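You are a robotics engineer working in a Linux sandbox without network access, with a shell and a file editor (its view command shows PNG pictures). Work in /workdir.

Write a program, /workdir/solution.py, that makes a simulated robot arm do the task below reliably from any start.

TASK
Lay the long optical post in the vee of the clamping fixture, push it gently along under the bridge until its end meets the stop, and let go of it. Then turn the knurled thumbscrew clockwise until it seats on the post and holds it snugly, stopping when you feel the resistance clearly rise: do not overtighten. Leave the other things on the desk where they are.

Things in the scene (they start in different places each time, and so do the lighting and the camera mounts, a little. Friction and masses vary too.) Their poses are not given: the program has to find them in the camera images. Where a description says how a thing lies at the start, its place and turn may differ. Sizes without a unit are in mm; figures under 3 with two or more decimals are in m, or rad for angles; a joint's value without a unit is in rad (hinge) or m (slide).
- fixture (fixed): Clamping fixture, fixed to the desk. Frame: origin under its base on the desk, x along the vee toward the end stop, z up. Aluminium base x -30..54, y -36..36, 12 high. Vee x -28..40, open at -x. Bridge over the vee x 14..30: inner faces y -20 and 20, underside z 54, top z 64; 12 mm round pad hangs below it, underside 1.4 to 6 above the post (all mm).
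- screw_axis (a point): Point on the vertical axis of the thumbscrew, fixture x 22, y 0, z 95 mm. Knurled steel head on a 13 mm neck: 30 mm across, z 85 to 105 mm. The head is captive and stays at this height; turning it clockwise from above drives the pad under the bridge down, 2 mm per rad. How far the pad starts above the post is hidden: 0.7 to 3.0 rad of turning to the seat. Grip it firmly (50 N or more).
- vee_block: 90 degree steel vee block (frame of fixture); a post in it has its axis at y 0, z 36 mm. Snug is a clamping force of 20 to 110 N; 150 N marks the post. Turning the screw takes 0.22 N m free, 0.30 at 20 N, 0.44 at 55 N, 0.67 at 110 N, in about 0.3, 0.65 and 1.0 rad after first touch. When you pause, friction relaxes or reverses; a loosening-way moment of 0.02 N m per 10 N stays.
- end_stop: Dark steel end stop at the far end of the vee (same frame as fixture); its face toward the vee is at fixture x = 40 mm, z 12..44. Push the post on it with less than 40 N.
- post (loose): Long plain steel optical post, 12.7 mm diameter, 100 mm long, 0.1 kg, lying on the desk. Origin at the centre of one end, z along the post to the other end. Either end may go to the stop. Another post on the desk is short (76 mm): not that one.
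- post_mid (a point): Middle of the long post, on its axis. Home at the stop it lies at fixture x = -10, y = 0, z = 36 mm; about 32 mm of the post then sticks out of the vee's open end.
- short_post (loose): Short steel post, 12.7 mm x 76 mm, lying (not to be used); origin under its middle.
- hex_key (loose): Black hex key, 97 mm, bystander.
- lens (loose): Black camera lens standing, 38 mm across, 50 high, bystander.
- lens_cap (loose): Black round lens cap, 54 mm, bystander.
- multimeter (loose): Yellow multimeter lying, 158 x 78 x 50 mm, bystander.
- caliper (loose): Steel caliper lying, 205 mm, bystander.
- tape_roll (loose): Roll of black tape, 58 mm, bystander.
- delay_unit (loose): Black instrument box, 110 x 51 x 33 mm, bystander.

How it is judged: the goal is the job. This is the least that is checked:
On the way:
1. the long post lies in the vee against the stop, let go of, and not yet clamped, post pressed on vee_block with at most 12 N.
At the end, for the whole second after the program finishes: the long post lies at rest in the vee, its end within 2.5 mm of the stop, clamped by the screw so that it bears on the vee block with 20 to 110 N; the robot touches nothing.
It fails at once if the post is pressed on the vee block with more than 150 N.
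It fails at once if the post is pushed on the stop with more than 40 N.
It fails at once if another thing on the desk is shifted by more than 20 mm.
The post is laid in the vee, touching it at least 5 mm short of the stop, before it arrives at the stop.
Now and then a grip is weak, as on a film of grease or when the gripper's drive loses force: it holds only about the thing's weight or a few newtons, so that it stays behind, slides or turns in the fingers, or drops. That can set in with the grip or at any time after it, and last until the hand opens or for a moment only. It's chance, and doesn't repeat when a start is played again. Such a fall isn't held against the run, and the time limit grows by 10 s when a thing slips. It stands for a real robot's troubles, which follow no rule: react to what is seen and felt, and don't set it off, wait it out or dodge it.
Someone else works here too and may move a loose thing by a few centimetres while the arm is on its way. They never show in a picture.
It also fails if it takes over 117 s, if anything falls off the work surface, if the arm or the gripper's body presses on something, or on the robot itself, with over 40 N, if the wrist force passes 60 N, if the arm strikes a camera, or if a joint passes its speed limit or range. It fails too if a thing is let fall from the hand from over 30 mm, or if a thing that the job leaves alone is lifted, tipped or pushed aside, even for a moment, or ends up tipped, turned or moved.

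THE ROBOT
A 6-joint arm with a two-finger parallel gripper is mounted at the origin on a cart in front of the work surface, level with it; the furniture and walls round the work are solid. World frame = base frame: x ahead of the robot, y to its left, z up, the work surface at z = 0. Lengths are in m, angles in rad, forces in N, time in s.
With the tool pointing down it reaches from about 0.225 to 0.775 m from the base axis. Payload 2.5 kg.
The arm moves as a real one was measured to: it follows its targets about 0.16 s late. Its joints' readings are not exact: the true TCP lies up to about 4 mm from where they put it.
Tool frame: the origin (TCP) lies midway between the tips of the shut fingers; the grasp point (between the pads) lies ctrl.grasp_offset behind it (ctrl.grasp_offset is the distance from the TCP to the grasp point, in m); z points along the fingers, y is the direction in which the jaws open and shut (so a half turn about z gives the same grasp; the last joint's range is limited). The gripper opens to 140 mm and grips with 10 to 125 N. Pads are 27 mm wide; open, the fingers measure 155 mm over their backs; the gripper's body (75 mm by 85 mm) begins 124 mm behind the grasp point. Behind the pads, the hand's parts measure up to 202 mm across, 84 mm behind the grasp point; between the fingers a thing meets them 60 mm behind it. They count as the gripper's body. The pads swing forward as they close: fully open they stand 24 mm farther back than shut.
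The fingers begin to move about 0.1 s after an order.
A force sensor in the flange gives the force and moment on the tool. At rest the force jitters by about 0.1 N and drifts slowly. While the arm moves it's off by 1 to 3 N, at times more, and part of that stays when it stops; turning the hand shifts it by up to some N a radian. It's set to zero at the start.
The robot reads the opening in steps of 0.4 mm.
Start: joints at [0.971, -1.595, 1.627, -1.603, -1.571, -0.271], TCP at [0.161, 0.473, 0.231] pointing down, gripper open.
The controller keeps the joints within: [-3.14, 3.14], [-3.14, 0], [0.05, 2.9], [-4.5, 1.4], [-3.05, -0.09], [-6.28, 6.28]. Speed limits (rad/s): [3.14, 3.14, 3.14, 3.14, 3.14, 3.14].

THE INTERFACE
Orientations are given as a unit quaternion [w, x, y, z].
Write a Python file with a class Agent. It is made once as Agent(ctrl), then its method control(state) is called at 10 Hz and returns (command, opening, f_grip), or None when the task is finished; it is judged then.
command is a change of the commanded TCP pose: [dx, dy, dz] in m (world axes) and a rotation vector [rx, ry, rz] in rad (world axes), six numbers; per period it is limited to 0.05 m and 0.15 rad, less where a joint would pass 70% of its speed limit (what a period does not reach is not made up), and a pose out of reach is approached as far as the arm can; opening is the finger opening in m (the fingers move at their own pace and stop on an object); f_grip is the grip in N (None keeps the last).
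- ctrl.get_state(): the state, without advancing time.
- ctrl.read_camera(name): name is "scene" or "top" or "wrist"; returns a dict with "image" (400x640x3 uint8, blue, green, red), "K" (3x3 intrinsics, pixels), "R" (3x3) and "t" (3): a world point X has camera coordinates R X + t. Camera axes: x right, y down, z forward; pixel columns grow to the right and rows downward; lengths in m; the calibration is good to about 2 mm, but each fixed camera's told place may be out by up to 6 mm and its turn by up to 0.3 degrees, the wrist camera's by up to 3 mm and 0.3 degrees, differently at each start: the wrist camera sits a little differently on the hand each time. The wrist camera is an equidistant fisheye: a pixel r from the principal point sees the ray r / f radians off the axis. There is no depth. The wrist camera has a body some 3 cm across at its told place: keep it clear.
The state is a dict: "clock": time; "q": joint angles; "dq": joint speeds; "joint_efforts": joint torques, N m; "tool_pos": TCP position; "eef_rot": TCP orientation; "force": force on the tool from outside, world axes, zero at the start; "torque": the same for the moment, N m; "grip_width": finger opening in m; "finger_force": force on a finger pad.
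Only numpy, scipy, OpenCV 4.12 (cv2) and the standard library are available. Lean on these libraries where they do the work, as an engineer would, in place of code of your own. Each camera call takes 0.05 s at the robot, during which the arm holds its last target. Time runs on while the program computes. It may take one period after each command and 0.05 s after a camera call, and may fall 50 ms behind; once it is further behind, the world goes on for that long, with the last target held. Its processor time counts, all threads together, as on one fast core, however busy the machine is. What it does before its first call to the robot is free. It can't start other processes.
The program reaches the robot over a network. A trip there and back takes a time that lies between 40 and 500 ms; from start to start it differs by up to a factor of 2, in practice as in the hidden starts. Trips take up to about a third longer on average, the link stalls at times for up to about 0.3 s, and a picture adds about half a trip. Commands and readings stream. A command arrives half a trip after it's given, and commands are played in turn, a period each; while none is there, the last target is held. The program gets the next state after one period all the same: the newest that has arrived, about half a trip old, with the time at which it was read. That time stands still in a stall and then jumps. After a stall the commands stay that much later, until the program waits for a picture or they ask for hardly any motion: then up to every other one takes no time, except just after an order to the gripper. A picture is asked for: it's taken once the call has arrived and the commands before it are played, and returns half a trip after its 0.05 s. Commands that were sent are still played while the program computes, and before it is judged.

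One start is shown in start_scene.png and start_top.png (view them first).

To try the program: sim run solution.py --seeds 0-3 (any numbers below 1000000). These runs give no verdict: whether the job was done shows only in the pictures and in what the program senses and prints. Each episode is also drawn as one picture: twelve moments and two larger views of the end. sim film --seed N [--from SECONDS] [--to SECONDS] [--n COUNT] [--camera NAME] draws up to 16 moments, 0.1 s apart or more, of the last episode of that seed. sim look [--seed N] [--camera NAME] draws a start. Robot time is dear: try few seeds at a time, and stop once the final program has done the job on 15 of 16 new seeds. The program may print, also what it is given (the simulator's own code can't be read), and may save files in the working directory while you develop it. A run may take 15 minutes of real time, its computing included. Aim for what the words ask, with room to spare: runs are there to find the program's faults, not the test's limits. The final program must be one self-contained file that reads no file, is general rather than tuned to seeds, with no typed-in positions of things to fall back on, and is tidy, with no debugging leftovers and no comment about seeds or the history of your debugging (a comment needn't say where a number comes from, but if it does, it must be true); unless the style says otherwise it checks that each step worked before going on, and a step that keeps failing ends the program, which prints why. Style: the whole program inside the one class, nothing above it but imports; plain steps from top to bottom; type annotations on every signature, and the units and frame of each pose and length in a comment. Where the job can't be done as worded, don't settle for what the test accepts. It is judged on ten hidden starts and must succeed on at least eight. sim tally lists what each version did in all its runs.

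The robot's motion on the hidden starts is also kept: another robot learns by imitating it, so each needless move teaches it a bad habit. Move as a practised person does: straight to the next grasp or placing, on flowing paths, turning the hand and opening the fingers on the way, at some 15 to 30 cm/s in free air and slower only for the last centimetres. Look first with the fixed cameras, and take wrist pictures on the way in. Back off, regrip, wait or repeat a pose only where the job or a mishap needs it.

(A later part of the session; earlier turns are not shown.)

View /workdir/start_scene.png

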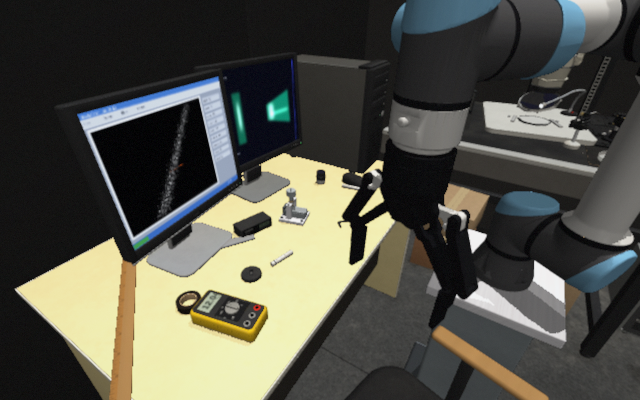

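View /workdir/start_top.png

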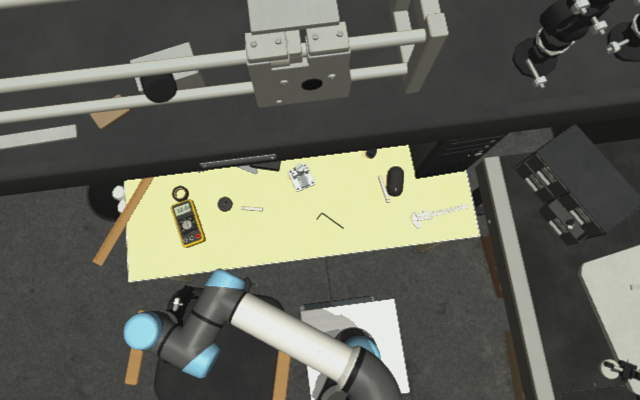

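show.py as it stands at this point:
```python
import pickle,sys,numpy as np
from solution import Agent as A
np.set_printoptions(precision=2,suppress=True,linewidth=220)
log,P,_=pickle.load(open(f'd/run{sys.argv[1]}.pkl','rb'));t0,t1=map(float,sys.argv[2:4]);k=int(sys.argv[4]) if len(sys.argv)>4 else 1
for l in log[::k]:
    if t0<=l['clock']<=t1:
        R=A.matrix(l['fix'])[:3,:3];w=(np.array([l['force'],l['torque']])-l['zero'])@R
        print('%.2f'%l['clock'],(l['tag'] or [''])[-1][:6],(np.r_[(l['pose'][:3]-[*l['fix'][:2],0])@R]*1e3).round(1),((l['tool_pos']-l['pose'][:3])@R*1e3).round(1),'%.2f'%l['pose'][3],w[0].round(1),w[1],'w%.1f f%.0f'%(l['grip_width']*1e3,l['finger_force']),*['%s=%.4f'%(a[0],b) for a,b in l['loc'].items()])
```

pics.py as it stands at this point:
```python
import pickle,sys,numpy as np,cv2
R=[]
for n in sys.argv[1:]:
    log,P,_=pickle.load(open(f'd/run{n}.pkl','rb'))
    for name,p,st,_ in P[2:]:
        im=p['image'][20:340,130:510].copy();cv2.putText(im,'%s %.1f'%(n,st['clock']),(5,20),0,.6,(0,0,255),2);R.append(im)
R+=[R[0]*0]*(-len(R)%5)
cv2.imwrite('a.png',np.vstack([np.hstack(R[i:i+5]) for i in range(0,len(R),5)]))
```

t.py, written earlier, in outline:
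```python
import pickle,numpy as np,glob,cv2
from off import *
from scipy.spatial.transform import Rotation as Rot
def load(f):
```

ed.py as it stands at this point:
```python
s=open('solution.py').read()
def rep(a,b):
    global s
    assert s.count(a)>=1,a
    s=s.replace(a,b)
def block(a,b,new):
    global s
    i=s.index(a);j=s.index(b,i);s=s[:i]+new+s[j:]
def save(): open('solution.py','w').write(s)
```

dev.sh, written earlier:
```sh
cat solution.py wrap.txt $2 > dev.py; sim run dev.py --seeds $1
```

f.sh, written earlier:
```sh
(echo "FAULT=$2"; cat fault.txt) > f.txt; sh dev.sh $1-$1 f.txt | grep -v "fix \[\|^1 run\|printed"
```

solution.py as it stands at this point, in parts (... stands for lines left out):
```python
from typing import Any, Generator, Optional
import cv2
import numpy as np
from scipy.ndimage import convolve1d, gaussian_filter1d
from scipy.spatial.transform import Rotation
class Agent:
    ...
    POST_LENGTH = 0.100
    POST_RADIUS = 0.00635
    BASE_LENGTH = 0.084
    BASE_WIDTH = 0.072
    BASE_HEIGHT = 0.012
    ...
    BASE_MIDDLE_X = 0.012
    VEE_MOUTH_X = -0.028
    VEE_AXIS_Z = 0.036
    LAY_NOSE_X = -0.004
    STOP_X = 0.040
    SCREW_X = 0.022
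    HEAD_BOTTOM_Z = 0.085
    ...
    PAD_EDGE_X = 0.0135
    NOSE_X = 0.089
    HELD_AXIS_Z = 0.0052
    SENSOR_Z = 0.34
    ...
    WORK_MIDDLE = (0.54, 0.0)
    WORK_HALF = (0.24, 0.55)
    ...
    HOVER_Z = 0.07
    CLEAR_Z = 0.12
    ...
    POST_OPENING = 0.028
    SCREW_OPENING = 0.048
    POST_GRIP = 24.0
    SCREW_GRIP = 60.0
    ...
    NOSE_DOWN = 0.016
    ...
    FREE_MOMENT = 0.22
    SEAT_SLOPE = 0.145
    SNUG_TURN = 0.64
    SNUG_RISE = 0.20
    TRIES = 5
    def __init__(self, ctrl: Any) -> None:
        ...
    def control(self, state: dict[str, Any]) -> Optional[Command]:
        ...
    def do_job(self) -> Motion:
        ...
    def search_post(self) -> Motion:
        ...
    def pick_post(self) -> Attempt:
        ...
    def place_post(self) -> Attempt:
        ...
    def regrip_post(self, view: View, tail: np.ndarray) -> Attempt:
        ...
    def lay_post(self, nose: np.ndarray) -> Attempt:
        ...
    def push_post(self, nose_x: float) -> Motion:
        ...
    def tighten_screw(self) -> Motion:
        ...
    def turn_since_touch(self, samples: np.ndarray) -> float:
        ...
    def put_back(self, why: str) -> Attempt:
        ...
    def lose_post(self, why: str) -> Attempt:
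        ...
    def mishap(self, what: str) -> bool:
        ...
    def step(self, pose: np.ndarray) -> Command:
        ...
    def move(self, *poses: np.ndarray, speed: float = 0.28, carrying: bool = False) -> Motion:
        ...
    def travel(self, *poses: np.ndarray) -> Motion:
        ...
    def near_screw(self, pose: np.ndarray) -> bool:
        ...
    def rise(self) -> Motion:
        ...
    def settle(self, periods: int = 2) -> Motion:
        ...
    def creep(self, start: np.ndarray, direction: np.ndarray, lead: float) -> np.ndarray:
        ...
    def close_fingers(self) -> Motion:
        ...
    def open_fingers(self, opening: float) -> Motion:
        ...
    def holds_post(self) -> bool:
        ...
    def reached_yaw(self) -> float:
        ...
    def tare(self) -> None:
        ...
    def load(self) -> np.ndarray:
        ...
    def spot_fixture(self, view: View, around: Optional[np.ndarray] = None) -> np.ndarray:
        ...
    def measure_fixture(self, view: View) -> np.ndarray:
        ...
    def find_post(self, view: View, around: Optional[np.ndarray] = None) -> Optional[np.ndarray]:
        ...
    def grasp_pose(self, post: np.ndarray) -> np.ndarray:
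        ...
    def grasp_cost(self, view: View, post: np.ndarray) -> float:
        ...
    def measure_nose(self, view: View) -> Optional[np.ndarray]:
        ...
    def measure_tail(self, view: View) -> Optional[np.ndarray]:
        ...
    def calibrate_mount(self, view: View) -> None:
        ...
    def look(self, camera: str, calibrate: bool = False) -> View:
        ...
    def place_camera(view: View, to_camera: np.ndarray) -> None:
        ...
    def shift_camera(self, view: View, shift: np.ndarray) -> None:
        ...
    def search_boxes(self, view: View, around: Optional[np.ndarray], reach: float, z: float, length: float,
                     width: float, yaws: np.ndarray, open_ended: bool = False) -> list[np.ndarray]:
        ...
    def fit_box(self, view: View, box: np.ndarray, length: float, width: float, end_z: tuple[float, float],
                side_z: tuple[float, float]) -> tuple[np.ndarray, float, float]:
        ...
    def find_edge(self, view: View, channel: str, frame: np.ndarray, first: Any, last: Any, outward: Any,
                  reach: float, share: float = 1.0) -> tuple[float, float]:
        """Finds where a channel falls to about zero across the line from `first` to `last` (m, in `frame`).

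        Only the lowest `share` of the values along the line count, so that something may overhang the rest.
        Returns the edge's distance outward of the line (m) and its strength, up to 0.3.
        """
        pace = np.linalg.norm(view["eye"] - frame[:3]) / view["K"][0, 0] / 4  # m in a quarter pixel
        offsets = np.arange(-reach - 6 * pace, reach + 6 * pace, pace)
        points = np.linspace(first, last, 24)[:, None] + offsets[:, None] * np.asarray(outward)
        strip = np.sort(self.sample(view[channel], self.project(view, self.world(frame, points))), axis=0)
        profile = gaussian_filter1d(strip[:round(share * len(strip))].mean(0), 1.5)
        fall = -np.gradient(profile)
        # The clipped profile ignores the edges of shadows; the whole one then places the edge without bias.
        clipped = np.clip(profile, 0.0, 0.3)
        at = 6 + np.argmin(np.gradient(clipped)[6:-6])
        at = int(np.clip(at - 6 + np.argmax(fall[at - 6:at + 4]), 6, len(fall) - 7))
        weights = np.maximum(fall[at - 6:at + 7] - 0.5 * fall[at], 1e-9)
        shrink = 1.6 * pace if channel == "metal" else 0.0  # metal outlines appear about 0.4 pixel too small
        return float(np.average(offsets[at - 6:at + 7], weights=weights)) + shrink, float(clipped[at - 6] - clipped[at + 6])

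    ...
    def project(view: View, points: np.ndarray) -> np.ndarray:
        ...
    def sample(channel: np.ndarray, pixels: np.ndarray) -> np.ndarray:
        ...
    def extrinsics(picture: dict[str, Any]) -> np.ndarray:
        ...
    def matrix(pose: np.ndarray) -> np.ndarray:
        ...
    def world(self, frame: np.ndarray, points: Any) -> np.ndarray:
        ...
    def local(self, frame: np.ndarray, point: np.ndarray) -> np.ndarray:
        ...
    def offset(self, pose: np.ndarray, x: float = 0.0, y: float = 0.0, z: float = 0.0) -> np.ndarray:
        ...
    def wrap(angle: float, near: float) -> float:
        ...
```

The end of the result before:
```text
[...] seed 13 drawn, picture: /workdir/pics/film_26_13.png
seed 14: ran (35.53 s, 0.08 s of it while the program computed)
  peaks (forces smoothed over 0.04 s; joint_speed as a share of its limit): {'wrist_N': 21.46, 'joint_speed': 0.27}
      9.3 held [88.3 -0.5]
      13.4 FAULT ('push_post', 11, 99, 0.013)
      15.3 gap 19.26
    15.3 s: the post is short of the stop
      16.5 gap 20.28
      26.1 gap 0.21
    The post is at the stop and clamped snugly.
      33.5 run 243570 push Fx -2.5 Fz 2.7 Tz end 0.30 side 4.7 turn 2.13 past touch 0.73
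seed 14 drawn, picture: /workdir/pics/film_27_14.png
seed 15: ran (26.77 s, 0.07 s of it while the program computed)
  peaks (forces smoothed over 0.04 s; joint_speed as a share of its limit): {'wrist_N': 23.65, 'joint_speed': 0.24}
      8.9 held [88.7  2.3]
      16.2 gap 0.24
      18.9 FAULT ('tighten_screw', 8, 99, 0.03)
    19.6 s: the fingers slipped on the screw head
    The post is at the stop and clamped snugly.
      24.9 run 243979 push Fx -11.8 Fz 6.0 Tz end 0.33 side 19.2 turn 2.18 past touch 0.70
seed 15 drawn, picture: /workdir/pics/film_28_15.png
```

```bash
cd /workdir; python3 show.py 243024 16.5 25.5 3 | cut -c1-130;  python3 show.py 243570 18.5 25.5 3 | cut -c1-130; python3 pics.py 243024 243570 243979; cat > t6.py <<'E'
from t import *
for f in sorted(glob.glob('d/run*.pkl')):
    log,P,a,fk=load(f)
    o=a.find_edge;out=[]
    def fe(*k):
        r=o(*k);out.append('%.1f/%.2f'%(r[0]*1e3,r[1]));return r
    a.find_edge=fe
    for name,p,st,m in P[2:-1]:
        if m['opening']>.02 and name=='wrist' and abs(st['grip_width']-m['opening'])<.002:
            fk.d['wrist']=p;a.opening=float(m['opening']);a.mount_shift=np.zeros(3);out.clear();v=a.look('wrist',True)
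            print(f[5:-4].ljust(7),'%.1f'%st['clock'],m['opening'],a.mount_shift*1e3,*out)
E
python3 t6.py
```

View /workdir/a.png

```text
16.51 move [-91.7   0.    4.3] [-12.5  -0.   32.5] -0.16 [-2.3  0.7  1.4] [0.09 0.61 0.04] w47.9 f0
16.78 settle [-91.1   0.    3. ] [-5.2  0.  12.7] -0.16 [-1.1 -0.2  0.9] [0.1  0.71 0.04] w47.9 f0
17.07 close_ [-91.1   0.    3. ] [-0.4 -0.   0.9] -0.16 [-1.3  0.   0.7] [0.1  0.69 0.05] w47.9 f0
17.42 close_ [-91.1   0.    3. ] [0.  0.1 0.1] -0.16 [-1.4  0.4  2.1] [0.22 0.61 0.15] w10.6 f26
17.65 move [-92.    0.    4.5] [ 1.   0.1 -1.4] -0.16 [-1.5  0.4  1.9] [0.25 0.64 0.16] w10.6 f26
18.01 move [-94.1  -0.    8.8] [ 2.7  0.1 -5.5] -0.16 [-1.8  0.2  1.2] [0.28 0.71 0.16] w10.6 f26
18.31 move [-95.9   0.   14. ] [ 3.2  0.1 -8.1] -0.16 [-2.1  0.7  1. ] [0.33 0.62 0.17] w10.6 f26
18.60 move [-97.2  -0.   19.6] [ 3.   0.1 -9.8] -0.16 [-0.7  0.1  1.2] [0.31 0.22 0.16] w10.6 f26
18.92 move [-98.1  -0.   25.2] [ 2.2  0.1 -9.8] -0.16 [-0.   0.3  1.3] [0.31 0.02 0.13] w10.6 f26
19.19 move [-98.5   0.   28.7] [ 1.4  0.1 -8.2] -0.16 [0.1 0.7 1.7] [ 0.3  -0.11  0.12] w10.6 f26
19.52 settle [-98.5   0.   29. ] [ 0.6  0.1 -2.6] -0.16 [0.7 0.2 1.8] [ 0.3  -0.29  0.09] w10.6 f26
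19.81 settle [-98.5   0.   29. ] [ 0.4  0.1 -0.1] -0.16 [1.1 0.1 1.3] [ 0.26 -0.4   0.08] w10.6 f26
20.12 push_p [-96.1  -0.   29. ] [-2.2  0.1  0.1] -0.16 [ 0.1 -0.2 -0.4] [-0.01  0.01  0.  ] w10.6 f26 h=-0.0490
20.42 push_p [-88.1  -0.   29. ] [-10.1   0.1   0.1] -0.16 [-1.3 -0.4  0.1] [-0.02  0.46 -0.  ] w10.6 f26 h=-0.0490
20.68 push_p [-81.  -0.  29.] [-14.    0.1   0.1] -0.16 [-1.5 -0.6 -0.1] [-0.06  0.48 -0.01] w10.6 f26 h=-0.0490
21.01 push_p [-73.4  -0.1  29. ] [-12.9   0.1   0.1] -0.16 [-1.6 -0.8 -0.2] [-0.12  0.45 -0.03] w10.6 f26 h=-0.0490
21.30 push_p [-65.8  -0.1  29. ] [-13.6   0.1   0.1] -0.16 [-1.5  0.2  0.5] [-0.12  0.46 -0.04] w10.6 f26 h=-0.0490
21.51 push_p [-59.7  -0.2  29. ] [-14.5   0.2   0.1] -0.16 [-1.4 -0.8  0. ] [-0.13  0.47 -0.03] w10.6 f26 h=-0.0490
21.92 push_p [-55.   -0.2  29. ] [-9.4  0.1  0. ] -0.16 [-1.  -0.4 -1.4] [-0.1   0.42 -0.02] w10.6 f26 h=-0.0490
22.22 push_p [-49.4  -0.3  29. ] [-10.7   0.1  -0.1] -0.16 [-0.2 -0.4 -1.1] [-0.09  0.44 -0.02] w10.6 f26 h=-0.0490
22.51 push_p [-48.6  -0.3  29. ] [-6.7  0.2 -0. ] -0.16 [-1.5 -0.3 -0.5] [-0.09  0.46 -0.01] w10.6 f26 h=-0.0490
22.80 push_p [-48.2  -0.4  29. ] [-1.8  0.2 -0.1] -0.16 [-0.9  0.2 -1.5] [-0.07  0.41 -0.03] w10.6 f26 h=-0.0490
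23.07 push_p [-46.9  -0.4  29. ] [-1.9  0.1 -0.1] -0.16 [-0.6  0.4 -1.6] [-0.04  0.42 -0.01] w10.6 f26 h=-0.0490
23.38 push_p [-46.1  -0.4  29. ] [-2.   0.1 -0.1] -0.16 [-2.   0.2 -1.6] [ 0.    0.77 -0.03] w10.6 f26 h=-0.0490
23.71 push_p [-45.1  -0.4  29. ] [-1.8  0.1 -0.1] -0.16 [-2.5 -0.1 -0.5] [ 0.09  0.96 -0.03] w10.6 f26 h=-0.0490
24.02 push_p [-44.1  -0.3  29. ] [-1.8  0.1 -0.1] -0.16 [-2.8 -0.2 -0.5] [ 0.09  0.94 -0.03] w10.6 f26 h=-0.0490
24.32 push_p [-43.2  -0.3  29. ] [-1.9  0.1 -0.1] -0.16 [-3.  -0.2 -0.6] [ 0.07  0.93 -0.03] w10.6 f26 h=-0.0490
24.59 push_p [-42.6  -0.3  29. ] [-1.7  0.1 -0.1] -0.16 [-3.  -0.2 -1.1] [ 0.03  0.91 -0.04] w10.6 f26 h=-0.0490
24.92 open_f [-42.5  -0.3  29. ] [-0.7  0.1 -0.1] -0.16 [-3.1 -0.  -0.9] [-0.    0.91 -0.04] w10.6 f26
25.18 open_f [-42.5  -0.3  29. ] [-0.3  0.1 -0.1] -0.16 [-2.9 -0.5 -0.7] [-0.01  0.92 -0.04] w10.6 f26
25.50 move [-41.8  -0.2  38.3] [-0.7 -0.  -9.3] -0.16 [-1.2 -0.9 -1.2] [-0.19  0.36 -0.03] w47.9 f0
18.80 close_ [-69.    0.   24.8] [-0.5 -0.   3.3] 0.25 [-0.2 -0.1  1.3] [0.04 0.1  0.01] w47.9 f0
19.11 close_ [-69.    0.   24.8] [-0.  -0.   0.1] 0.25 [-0.2 -0.5  1.5] [0.04 0.1  0.01] w42.1 f0
19.42 move [-69.   0.  25.] [ 0.  -0.  -0.1] 0.25 [-0.2  0.   2.4] [0.06 0.18 0.01] w10.6 f26
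19.73 move [-69.3   0.   26.7] [ 0.3 -0.  -1.9] 0.25 [-0.3 -0.2  2.3] [0.07 0.18 0.01] w10.6 f26
20.02 move [-69.6  -0.   28.5] [ 0.5 -0.1 -3.4] 0.25 [-0.5 -0.1  1.9] [0.01 0.12 0.01] w10.6 f26
20.31 settle [-69.6  -0.   28.6] [ 0.3 -0.1 -2.1] 0.25 [-0.2 -0.4  0.9] [-0.02 -0.03  0.01] w10.6 f26
20.59 settle [-69.6  -0.   28.6] [ 0.1 -0.1 -0.4] 0.25 [ 0.3 -0.3  1.1] [ 0.02 -0.09  0.01] w10.6 f26
20.91 push_p [-67.2  -0.   28.6] [-2.3 -0.  -0. ] 0.25 [-0.  -0.3 -0.2] [-0.02 -0.01 -0.  ] w10.6 f26 h=-0.0490
21.23 push_p [-59.2  -0.   28.6] [-10.4  -0.   -0. ] 0.25 [-0.1 -0.2  0.1] [-0.03  0.03  0.  ] w10.6 f24 h=-0.0490
21.52 push_p [-52.7  -0.   28.6] [-14.2  -0.   -0. ] 0.25 [-0.7 -1.2 -0.1] [-0.03  0.1   0.01] w10.6 f24 h=-0.0490
21.82 push_p [-49.1  -0.   28.6] [-10.2  -0.1  -0. ] 0.25 [ 0.1 -0.5  0.2] [-0.05  0.08 -0.01] w10.6 f24 h=-0.0490
22.11 push_p [-48.6  -0.1  28.6] [-4.4  0.  -0.1] 0.25 [-0.8 -0.9 -0.3] [-0.09  0.08 -0.  ] w10.6 f24 h=-0.0490
22.38 push_p [-47.8  -0.1  28.6] [-1.7 -0.  -0.1] 0.25 [-1.5 -1.2  0.7] [-0.12  0.39 -0.02] w10.6 f24 h=-0.0490
22.73 push_p [-46.8  -0.2  28.6] [-2.   0.  -0.1] 0.25 [-2.1 -1.   0.5] [-0.11  0.55  0.01] w10.6 f24 h=-0.0490
23.02 push_p [-46.1  -0.2  28.6] [-1.9  0.  -0.1] 0.25 [-2.1 -0.8  1.2] [-0.09  0.58  0.04] w10.6 f24 h=-0.0490
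23.32 push_p [-45.1  -0.3  28.6] [-1.9 -0.  -0.1] 0.25 [-2.3 -1.1  1.3] [-0.07  0.56  0.04] w10.6 f24 h=-0.0490
23.62 push_p [-44.4  -0.3  28.6] [-1.9 -0.  -0.1] 0.25 [-2.1 -1.1  1. ] [-0.06  0.55  0.04] w10.6 f24 h=-0.0490
23.90 push_p [-43.5  -0.3  28.6] [-1.9  0.  -0.1] 0.25 [-2.1 -0.9  1.3] [-0.04  0.57  0.05] w10.6 f24 h=-0.0490
24.23 push_p [-42.7  -0.3  28.6] [-1.9 -0.  -0.1] 0.25 [-2.  -0.4  0.8] [-0.04  0.58  0.04] w10.6 f24 h=-0.0490
24.50 push_p [-42.5  -0.3  28.6] [-1.2 -0.  -0.1] 0.25 [-2.4 -0.5  0.9] [-0.04  0.58  0.05] w10.6 f24 h=-0.0490
24.81 open_f [-42.5  -0.3  28.6] [-0.4 -0.  -0.1] 0.25 [-2.2 -0.7  0.9] [-0.02  0.55  0.05] w10.6 f24
25.10 open_f [-42.5  -0.3  28.6] [-0.2 -0.  -0.1] 0.25 [-1.9 -0.5  0.9] [-0.02  0.54  0.04] w10.6 f24
25.37 move [-42.3  -0.3  30.9] [-0.2 -0.  -2.4] 0.25 [-0.8 -0.5  0.2] [0.03 0.05 0.03] w47.9 f0
0       2.9 0.028 [1.27 0.41 0.  ] -0.0/0.22 0.8/0.21 1.3/0.07 1.2/0.20
1       2.4 0.028 [0. 0. 0.] 2.4/0.13 -2.0/0.02
1       12.8 0.028 [0. 0. 0.] 2.4/0.12 -2.0/0.03
1       14.0 0.028 [0. 0. 0.] 2.4/0.14 -1.9/0.04
2       2.9 0.028 [-3.05  0.73  0.  ] -0.5/0.19 0.9/0.22 -3.1/0.20 -3.0/0.22
2       15.9 0.048 [-3.26  0.79  0.  ] -0.6/0.21 0.9/0.19 -3.3/0.23 -3.2/0.18
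233856  2.8 0.028 [-0.33 -0.24  0.  ] 0.6/0.21 0.1/0.23 -0.3/0.23 -0.3/0.22
233856  17.2 0.048 [-0.52 -0.16  0.  ] 0.5/0.22 0.2/0.23 -0.5/0.18 -0.5/0.21
236300  2.7 0.028 [-0.08 -0.88  0.  ] 1.2/0.24 -0.6/0.24 0.0/0.25 -0.2/0.23
236300  14.7 0.048 [-0.07 -0.76  0.  ] 1.1/0.25 -0.5/0.21 -0.3/0.22 0.1/0.26
236320  3.7 0.028 [0. 0. 0.] -1.0/0.02 1.4/0.01
236320  16.1 0.048 [0. 0. 0.] -1.2/0.02 1.3/0.01
236351  3.1 0.028 [ 0.34 -0.95  0.  ] 1.4/0.22 -0.5/0.23 0.2/0.10 0.5/0.22
236351  17.6 0.048 [ 0.11 -0.91  0.  ] 1.2/0.14 -0.7/0.22 0.0/0.16 0.2/0.19
236591  3.0 0.028 [0.38 0.6  0.  ] -0.1/0.23 1.1/0.21 0.5/0.25 0.3/0.14
236591  9.9 0.028 [0.32 0.61 0.  ] -0.2/0.23 1.1/0.21 0.4/0.21 0.3/0.14
236591  17.1 0.028 [0.4  0.65 0.  ] -0.1/0.23 1.2/0.23 0.6/0.24 0.2/0.15
236591  30.9 0.048 [0.1  0.67 0.  ] -0.2/0.21 1.1/0.22 0.2/0.14 0.0/0.20
237718  3.0 0.028 [ 0.57 -1.99  0.  ] 2.2/0.20 -1.8/0.16 0.6/0.18 0.5/0.14
237718  15.5 0.028 [ 0.57 -2.    0.  ] 2.2/0.20 -1.8/0.16 0.6/0.19 0.5/0.14
237718  16.7 0.028 [ 0.58 -2.    0.  ] 2.2/0.20 -1.8/0.16 0.6/0.19 0.5/0.14
237718  18.5 0.028 [ 0.58 -1.98  0.  ] 2.2/0.19 -1.8/0.16 0.6/0.10 0.5/0.15
237718  31.6 0.048 [ 0.55 -2.02  0.  ] 2.1/0.14 -1.9/0.16 0.6/0.22 0.5/0.13
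238170  3.0 0.028 [1.42 1.24 0.  ] -1.0/0.11 1.5/0.20 1.4/0.11 1.4/0.10
238170  9.4 0.028 [1.34 1.22 0.  ] -1.0/0.12 1.5/0.18 1.4/0.10 1.3/0.11
238170  10.7 0.028 [1.41 1.23 0.  ] -1.0/0.12 1.5/0.19 1.4/0.11 1.4/0.09
238170  23.2 0.048 [1.4  1.13 0.  ] -1.1/0.15 1.1/0.17 1.4/0.15 1.4/0.19
238975  2.4 0.028 [-0.97 -0.53  0.  ] 1.0/0.21 -0.1/0.17 -1.0/0.24 -0.9/0.16
238975  15.9 0.048 [-1.24 -0.59  0.  ] 1.0/0.22 -0.2/0.18 -1.3/0.23 -1.2/0.20
238975  16.9 0.028 [-0.99 -0.56  0.  ] 1.0/0.23 -0.1/0.17 -1.0/0.25 -1.0/0.22
238975  18.1 0.028 [-0.98 -0.54  0.  ] 1.0/0.22 -0.1/0.17 -1.0/0.25 -0.9/0.23
238975  23.1 0.028 [-0.93 -0.55  0.  ] 1.0/0.22 -0.1/0.18 -1.0/0.25 -0.8/0.22
238975  24.1 0.028 [-0.99 -0.52  0.  ] 1.0/0.22 -0.1/0.17 -1.0/0.25 -1.0/0.22
238975  29.1 0.028 [-0.97 -0.55  0.  ] 1.0/0.22 -0.1/0.18 -1.0/0.25 -0.9/0.19
238975  30.3 0.028 [-0.98 -0.54  0.  ] 1.0/0.22 -0.1/0.18 -1.0/0.25 -0.9/0.22
238975  42.4 0.048 [-1.22 -0.59  0.  ] 1.0/0.21 -0.2/0.18 -1.2/0.21 -1.2/0.23
239479  2.8 0.028 [-0.53  1.6   0.  ] -1.4/0.12 1.8/0.13 -0.7/0.12 -0.4/0.11
239479  17.3 0.048 [0. 0. 0.] -1.4/0.12 1.8/0.06 -0.9/0.12 -0.6/0.03
239479  21.1 0.048 [0. 0. 0.] -1.4/0.12 1.8/0.05 -0.9/0.12 -0.6/0.03
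239479  24.9 0.048 [0. 0. 0.] -1.4/0.12 1.8/0.05 -0.8/0.12 -0.6/0.03
239479  28.7 0.048 [0. 0. 0.] -1.4/0.12 1.8/0.05 -0.9/0.10 -0.6/0.03
239479  32.3 0.048 [0. 0. 0.] -1.4/0.12 1.8/0.05 -0.9/0.12 -0.6/0.03
243024  2.9 0.028 [-0.54  1.6   0.  ] -1.4/0.12 1.8/0.13 -0.7/0.11 -0.4/0.12
243024  13.5 0.048 [0. 0. 0.] -1.4/0.12 1.8/0.06 -0.9/0.12 -0.6/0.03
243024  14.8 0.048 [0. 0. 0.] -1.4/0.12 1.8/0.06 -0.9/0.12 -0.6/0.03
243024  26.1 0.048 [0. 0. 0.] -1.4/0.12 1.9/0.05 -0.9/0.12 -0.6/0.03
243570  3.1 0.028 [0. 0. 0.] -0.1/0.02 0.6/0.10
243570  15.3 0.048 [0.5  0.42 0.  ] -0.4/0.10 0.5/0.10 0.5/0.11 0.5/0.09
243570  16.5 0.048 [0.51 0.42 0.  ] -0.4/0.12 0.5/0.10 0.5/0.12 0.5/0.07
243570  26.1 0.048 [0.52 0.42 0.  ] -0.4/0.10 0.5/0.10 0.5/0.12 0.5/0.09
243979  3.6 0.028 [0. 0. 0.] 3.5/0.05 -2.8/0.01
243979  16.2 0.048 [0. 0. 0.] 3.3/0.05 -2.7/0.02
3       3.0 0.028 [-1.85 -0.    0.  ] 0.0/0.06 0.0/0.10 -1.8/0.07 -1.9/0.11
3       15.3 0.048 [-2.17  0.    0.  ] -0.2/0.06 -0.2/0.12 -2.1/0.07 -2.2/0.11
4       2.9 0.028 [-0.34 -0.24  0.  ] 0.6/0.21 0.1/0.21 -0.4/0.23 -0.3/0.22
4       17.4 0.048 [-0.51 -0.14  0.  ] 0.5/0.22 0.2/0.23 -0.5/0.18 -0.5/0.22
5       2.8 0.028 [1.31 0.53 0.  ] -0.3/0.15 0.8/0.21 1.2/0.12 1.4/0.10
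5       9.9 0.028 [1.3  0.55 0.  ] -0.3/0.15 0.8/0.22 1.2/0.13 1.4/0.11
5       22.1 0.048 [1.33 0.56 0.  ] -0.4/0.13 0.7/0.12 1.2/0.17 1.5/0.16
```

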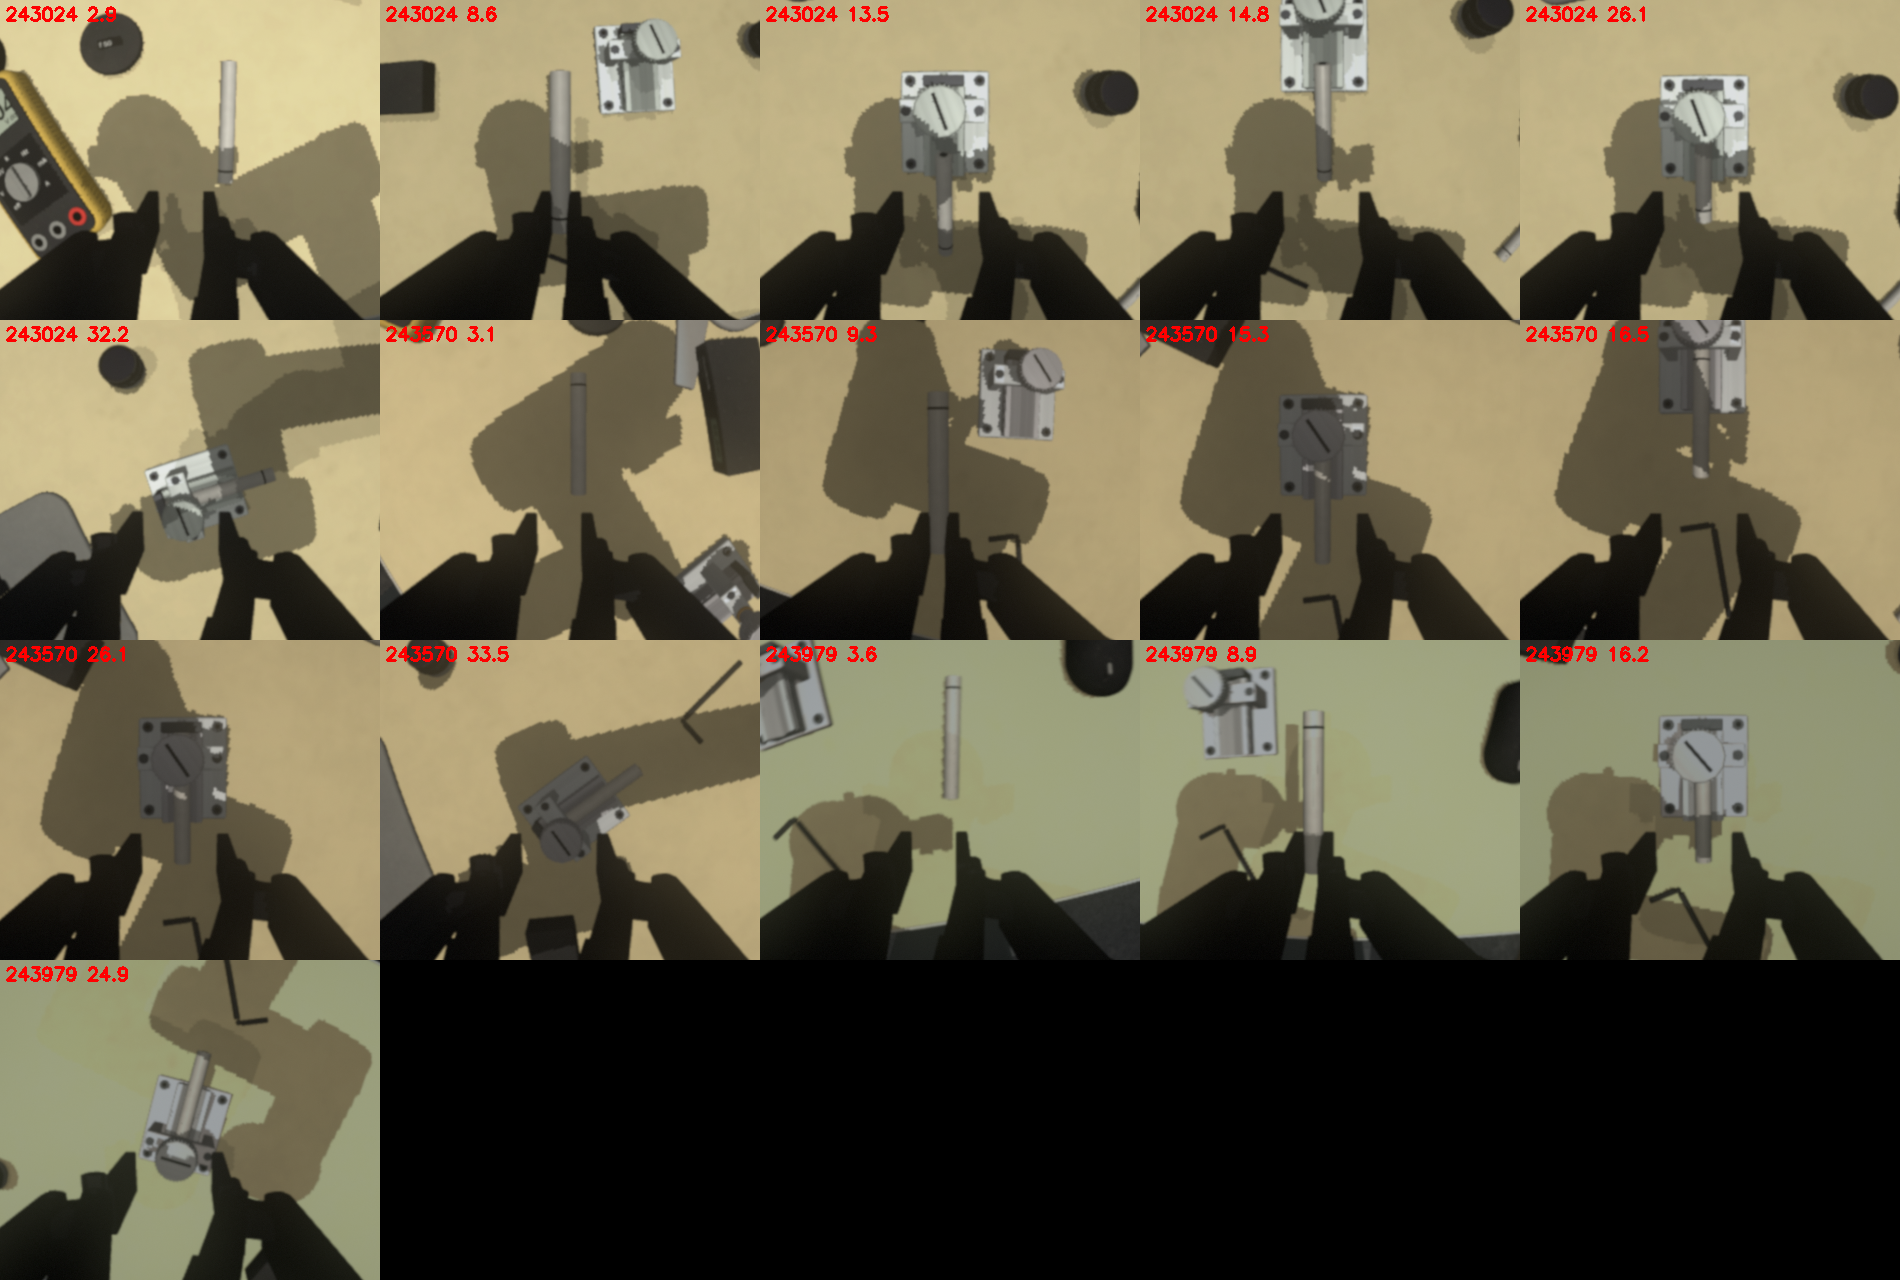

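```bash
cd /workdir; python3 - <<'E'
from ed import *
rep('''        clipped = np.clip(profile, 0.0, 0.3)
''','''        floor, shrink = (0.0, 1.6 * pace) if channel == "metal" else (profile.min(), 0.0)  # metal looks 0.4 pixel small
        clipped = np.clip(profile - floor, 0.0, 0.3)
''')
block('        shrink = 1.6 * pace if',"        return float(np.average","")
rep("falls to about zero","falls to its floor")
save()
E
python3 t6.py | awk '{print $1,$2,$3,$4,$5,$6,$7,$8,$9,$10,$11}' | grep -E "^(1 |236320|2439|2435|2430|3 )"
cat > droop.txt <<'E'
Dev=Agent
class Agent(Dev):
    done=False
    def close_fingers(s):
        if s.done:
            yield from super().close_fingers(); return
        s.done=True; p=s.pose.copy(); a=DROOP
        q=p+[0,0,.0135*np.sin(a)-.001,0,-a]
        q=s.offset(np.r_[q[:4],0],x=.002)+[0,0,0,0,-a]
        yield from s.move(p+[0,0,.02,0,0],q+[0,0,.02,0,0],q,speed=.08); yield from s.settle(4)
        yield from super().close_fingers()
        yield from s.move(q+[0,0,.1,0,0],p+[0,0,.1,0,0],speed=.1)
E
for k in "16 0.2" "17 0.4"; do set -- $k; (echo DROOP=$2; cat droop.txt) > f.txt; sh dev.sh $1-$1 f.txt; done;  sh f.sh 18 "('place_post',10,3,.0125)"
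```

```text
1 2.4 0.028 [ 0.18 -2.16 0. ] 2.4/0.24 -2.0/0.23 -0.2/0.08
1 12.8 0.028 [ 0.62 -2.22 0. ] 2.4/0.24 -2.0/0.23 0.7/0.24
1 14.0 0.028 [0. 0. 0.] 2.4/0.26 -1.9/0.23 -0.3/0.04 0.5/0.19 
236320 3.7 0.028 [-0.99 1.2 0. ] -1.0/0.25 1.4/0.24 -1.0/0.23 -1.0/0.22
236320 16.1 0.048 [-0.94 1.22 0. ] -1.2/0.26 1.3/0.26 -1.0/0.23 -0.9/0.22
243024 2.9 0.028 [-0.54 1.6 0. ] -1.4/0.25 1.8/0.26 -0.7/0.25 -0.4/0.26
243024 13.5 0.048 [-0.75 1.61 0. ] -1.4/0.26 1.8/0.23 -0.9/0.26 -0.6/0.19
243024 14.8 0.048 [-0.75 1.61 0. ] -1.4/0.25 1.8/0.23 -0.9/0.26 -0.6/0.19
243024 26.1 0.048 [-0.74 1.62 0. ] -1.4/0.25 1.9/0.23 -0.9/0.25 -0.6/0.19
243570 3.1 0.028 [0.51 0.38 0. ] -0.1/0.23 0.6/0.27 0.6/0.20 0.5/0.25
243570 15.3 0.048 [0.5 0.42 0. ] -0.4/0.24 0.5/0.26 0.5/0.25 0.5/0.25
243570 16.5 0.048 [0.51 0.42 0. ] -0.4/0.25 0.5/0.25 0.5/0.26 0.5/0.25
243570 26.1 0.048 [0.52 0.42 0. ] -0.4/0.24 0.5/0.27 0.5/0.27 0.5/0.26
243979 3.6 0.028 [-0.4 -3.1 0. ] 3.5/0.24 -2.8/0.22 -0.4/0.25 -0.3/0.23
243979 16.2 0.048 [-0.45 -3. 0. ] 3.3/0.22 -2.7/0.25 -0.5/0.24 -0.4/0.20
3 3.0 0.028 [-1.85 -0. 0. ] 0.0/0.23 0.0/0.25 -1.8/0.24 -1.9/0.26
3 15.3 0.048 [-2.17 0. 0. ] -0.2/0.22 -0.2/0.26 -2.1/0.24 -2.2/0.25
seed 16: ran (28.16 s, 0.09 s of it while the program computed)
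  peaks (forces smoothed over 0.04 s; joint_speed as a share of its limit): {'wrist_N': 19.93, 'joint_speed': 0.25}; upsets: ['post was moved 20 mm at 2.0 s']
  printed:
      12.6 held [85.8 -1. ]
      18.5 gap 0.19
    The post is at the stop and clamped snugly.
      26.2 run 244900 push Fx -8.2 Fz 5.7 Tz end 0.30 side 6.6 turn 2.93 past touch 0.72
seed 16 drawn, picture: /workdir/pics/film_29_16.png
1 run
seed 17: ran (42.28 s, 0.08 s of it while the program computed)
  peaks (forces smoothed over 0.04 s; joint_speed as a share of its limit): {'wrist_N': 28.86, 'joint_speed': 0.24}
  printed:
      13.8 held None
    17.2 s: the post slid or turned in the fingers
      23.7 held [88.9 -0.1]
      31.7 gap -0.01
    The post is at the stop and clamped snugly.
      40.3 run 245465 push Fx -17.3 Fz 13.6 Tz end 0.29 side 6.0 turn 3.40 past touch 0.74
seed 17 drawn, picture: /workdir/pics/film_30_17.png
1 run
seed 18: ran (35.9 s, 0.16 s of it while the program computed)
  peaks (forces smoothed over 0.04 s; joint_speed as a share of its limit): {'wrist_N': 14.07, 'joint_speed': 0.45}; upsets: ['post was moved 35 mm at 2.3 s']
      10.1 FAULT ('place_post', 10, 3, 0.0125)
    11.3 s: the post slipped out of the fingers
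      20.4 held [89.1 -0.2]
      26.8 gap 0.17
    The post is at the stop and clamped snugly.
      34.1 run 245901 push Fx -14.1 Fz 6.6 Tz end 0.29 side 7.0 turn 2.87 past touch 0.72
seed 18 drawn, picture: /workdir/pics/film_31_18.png
```

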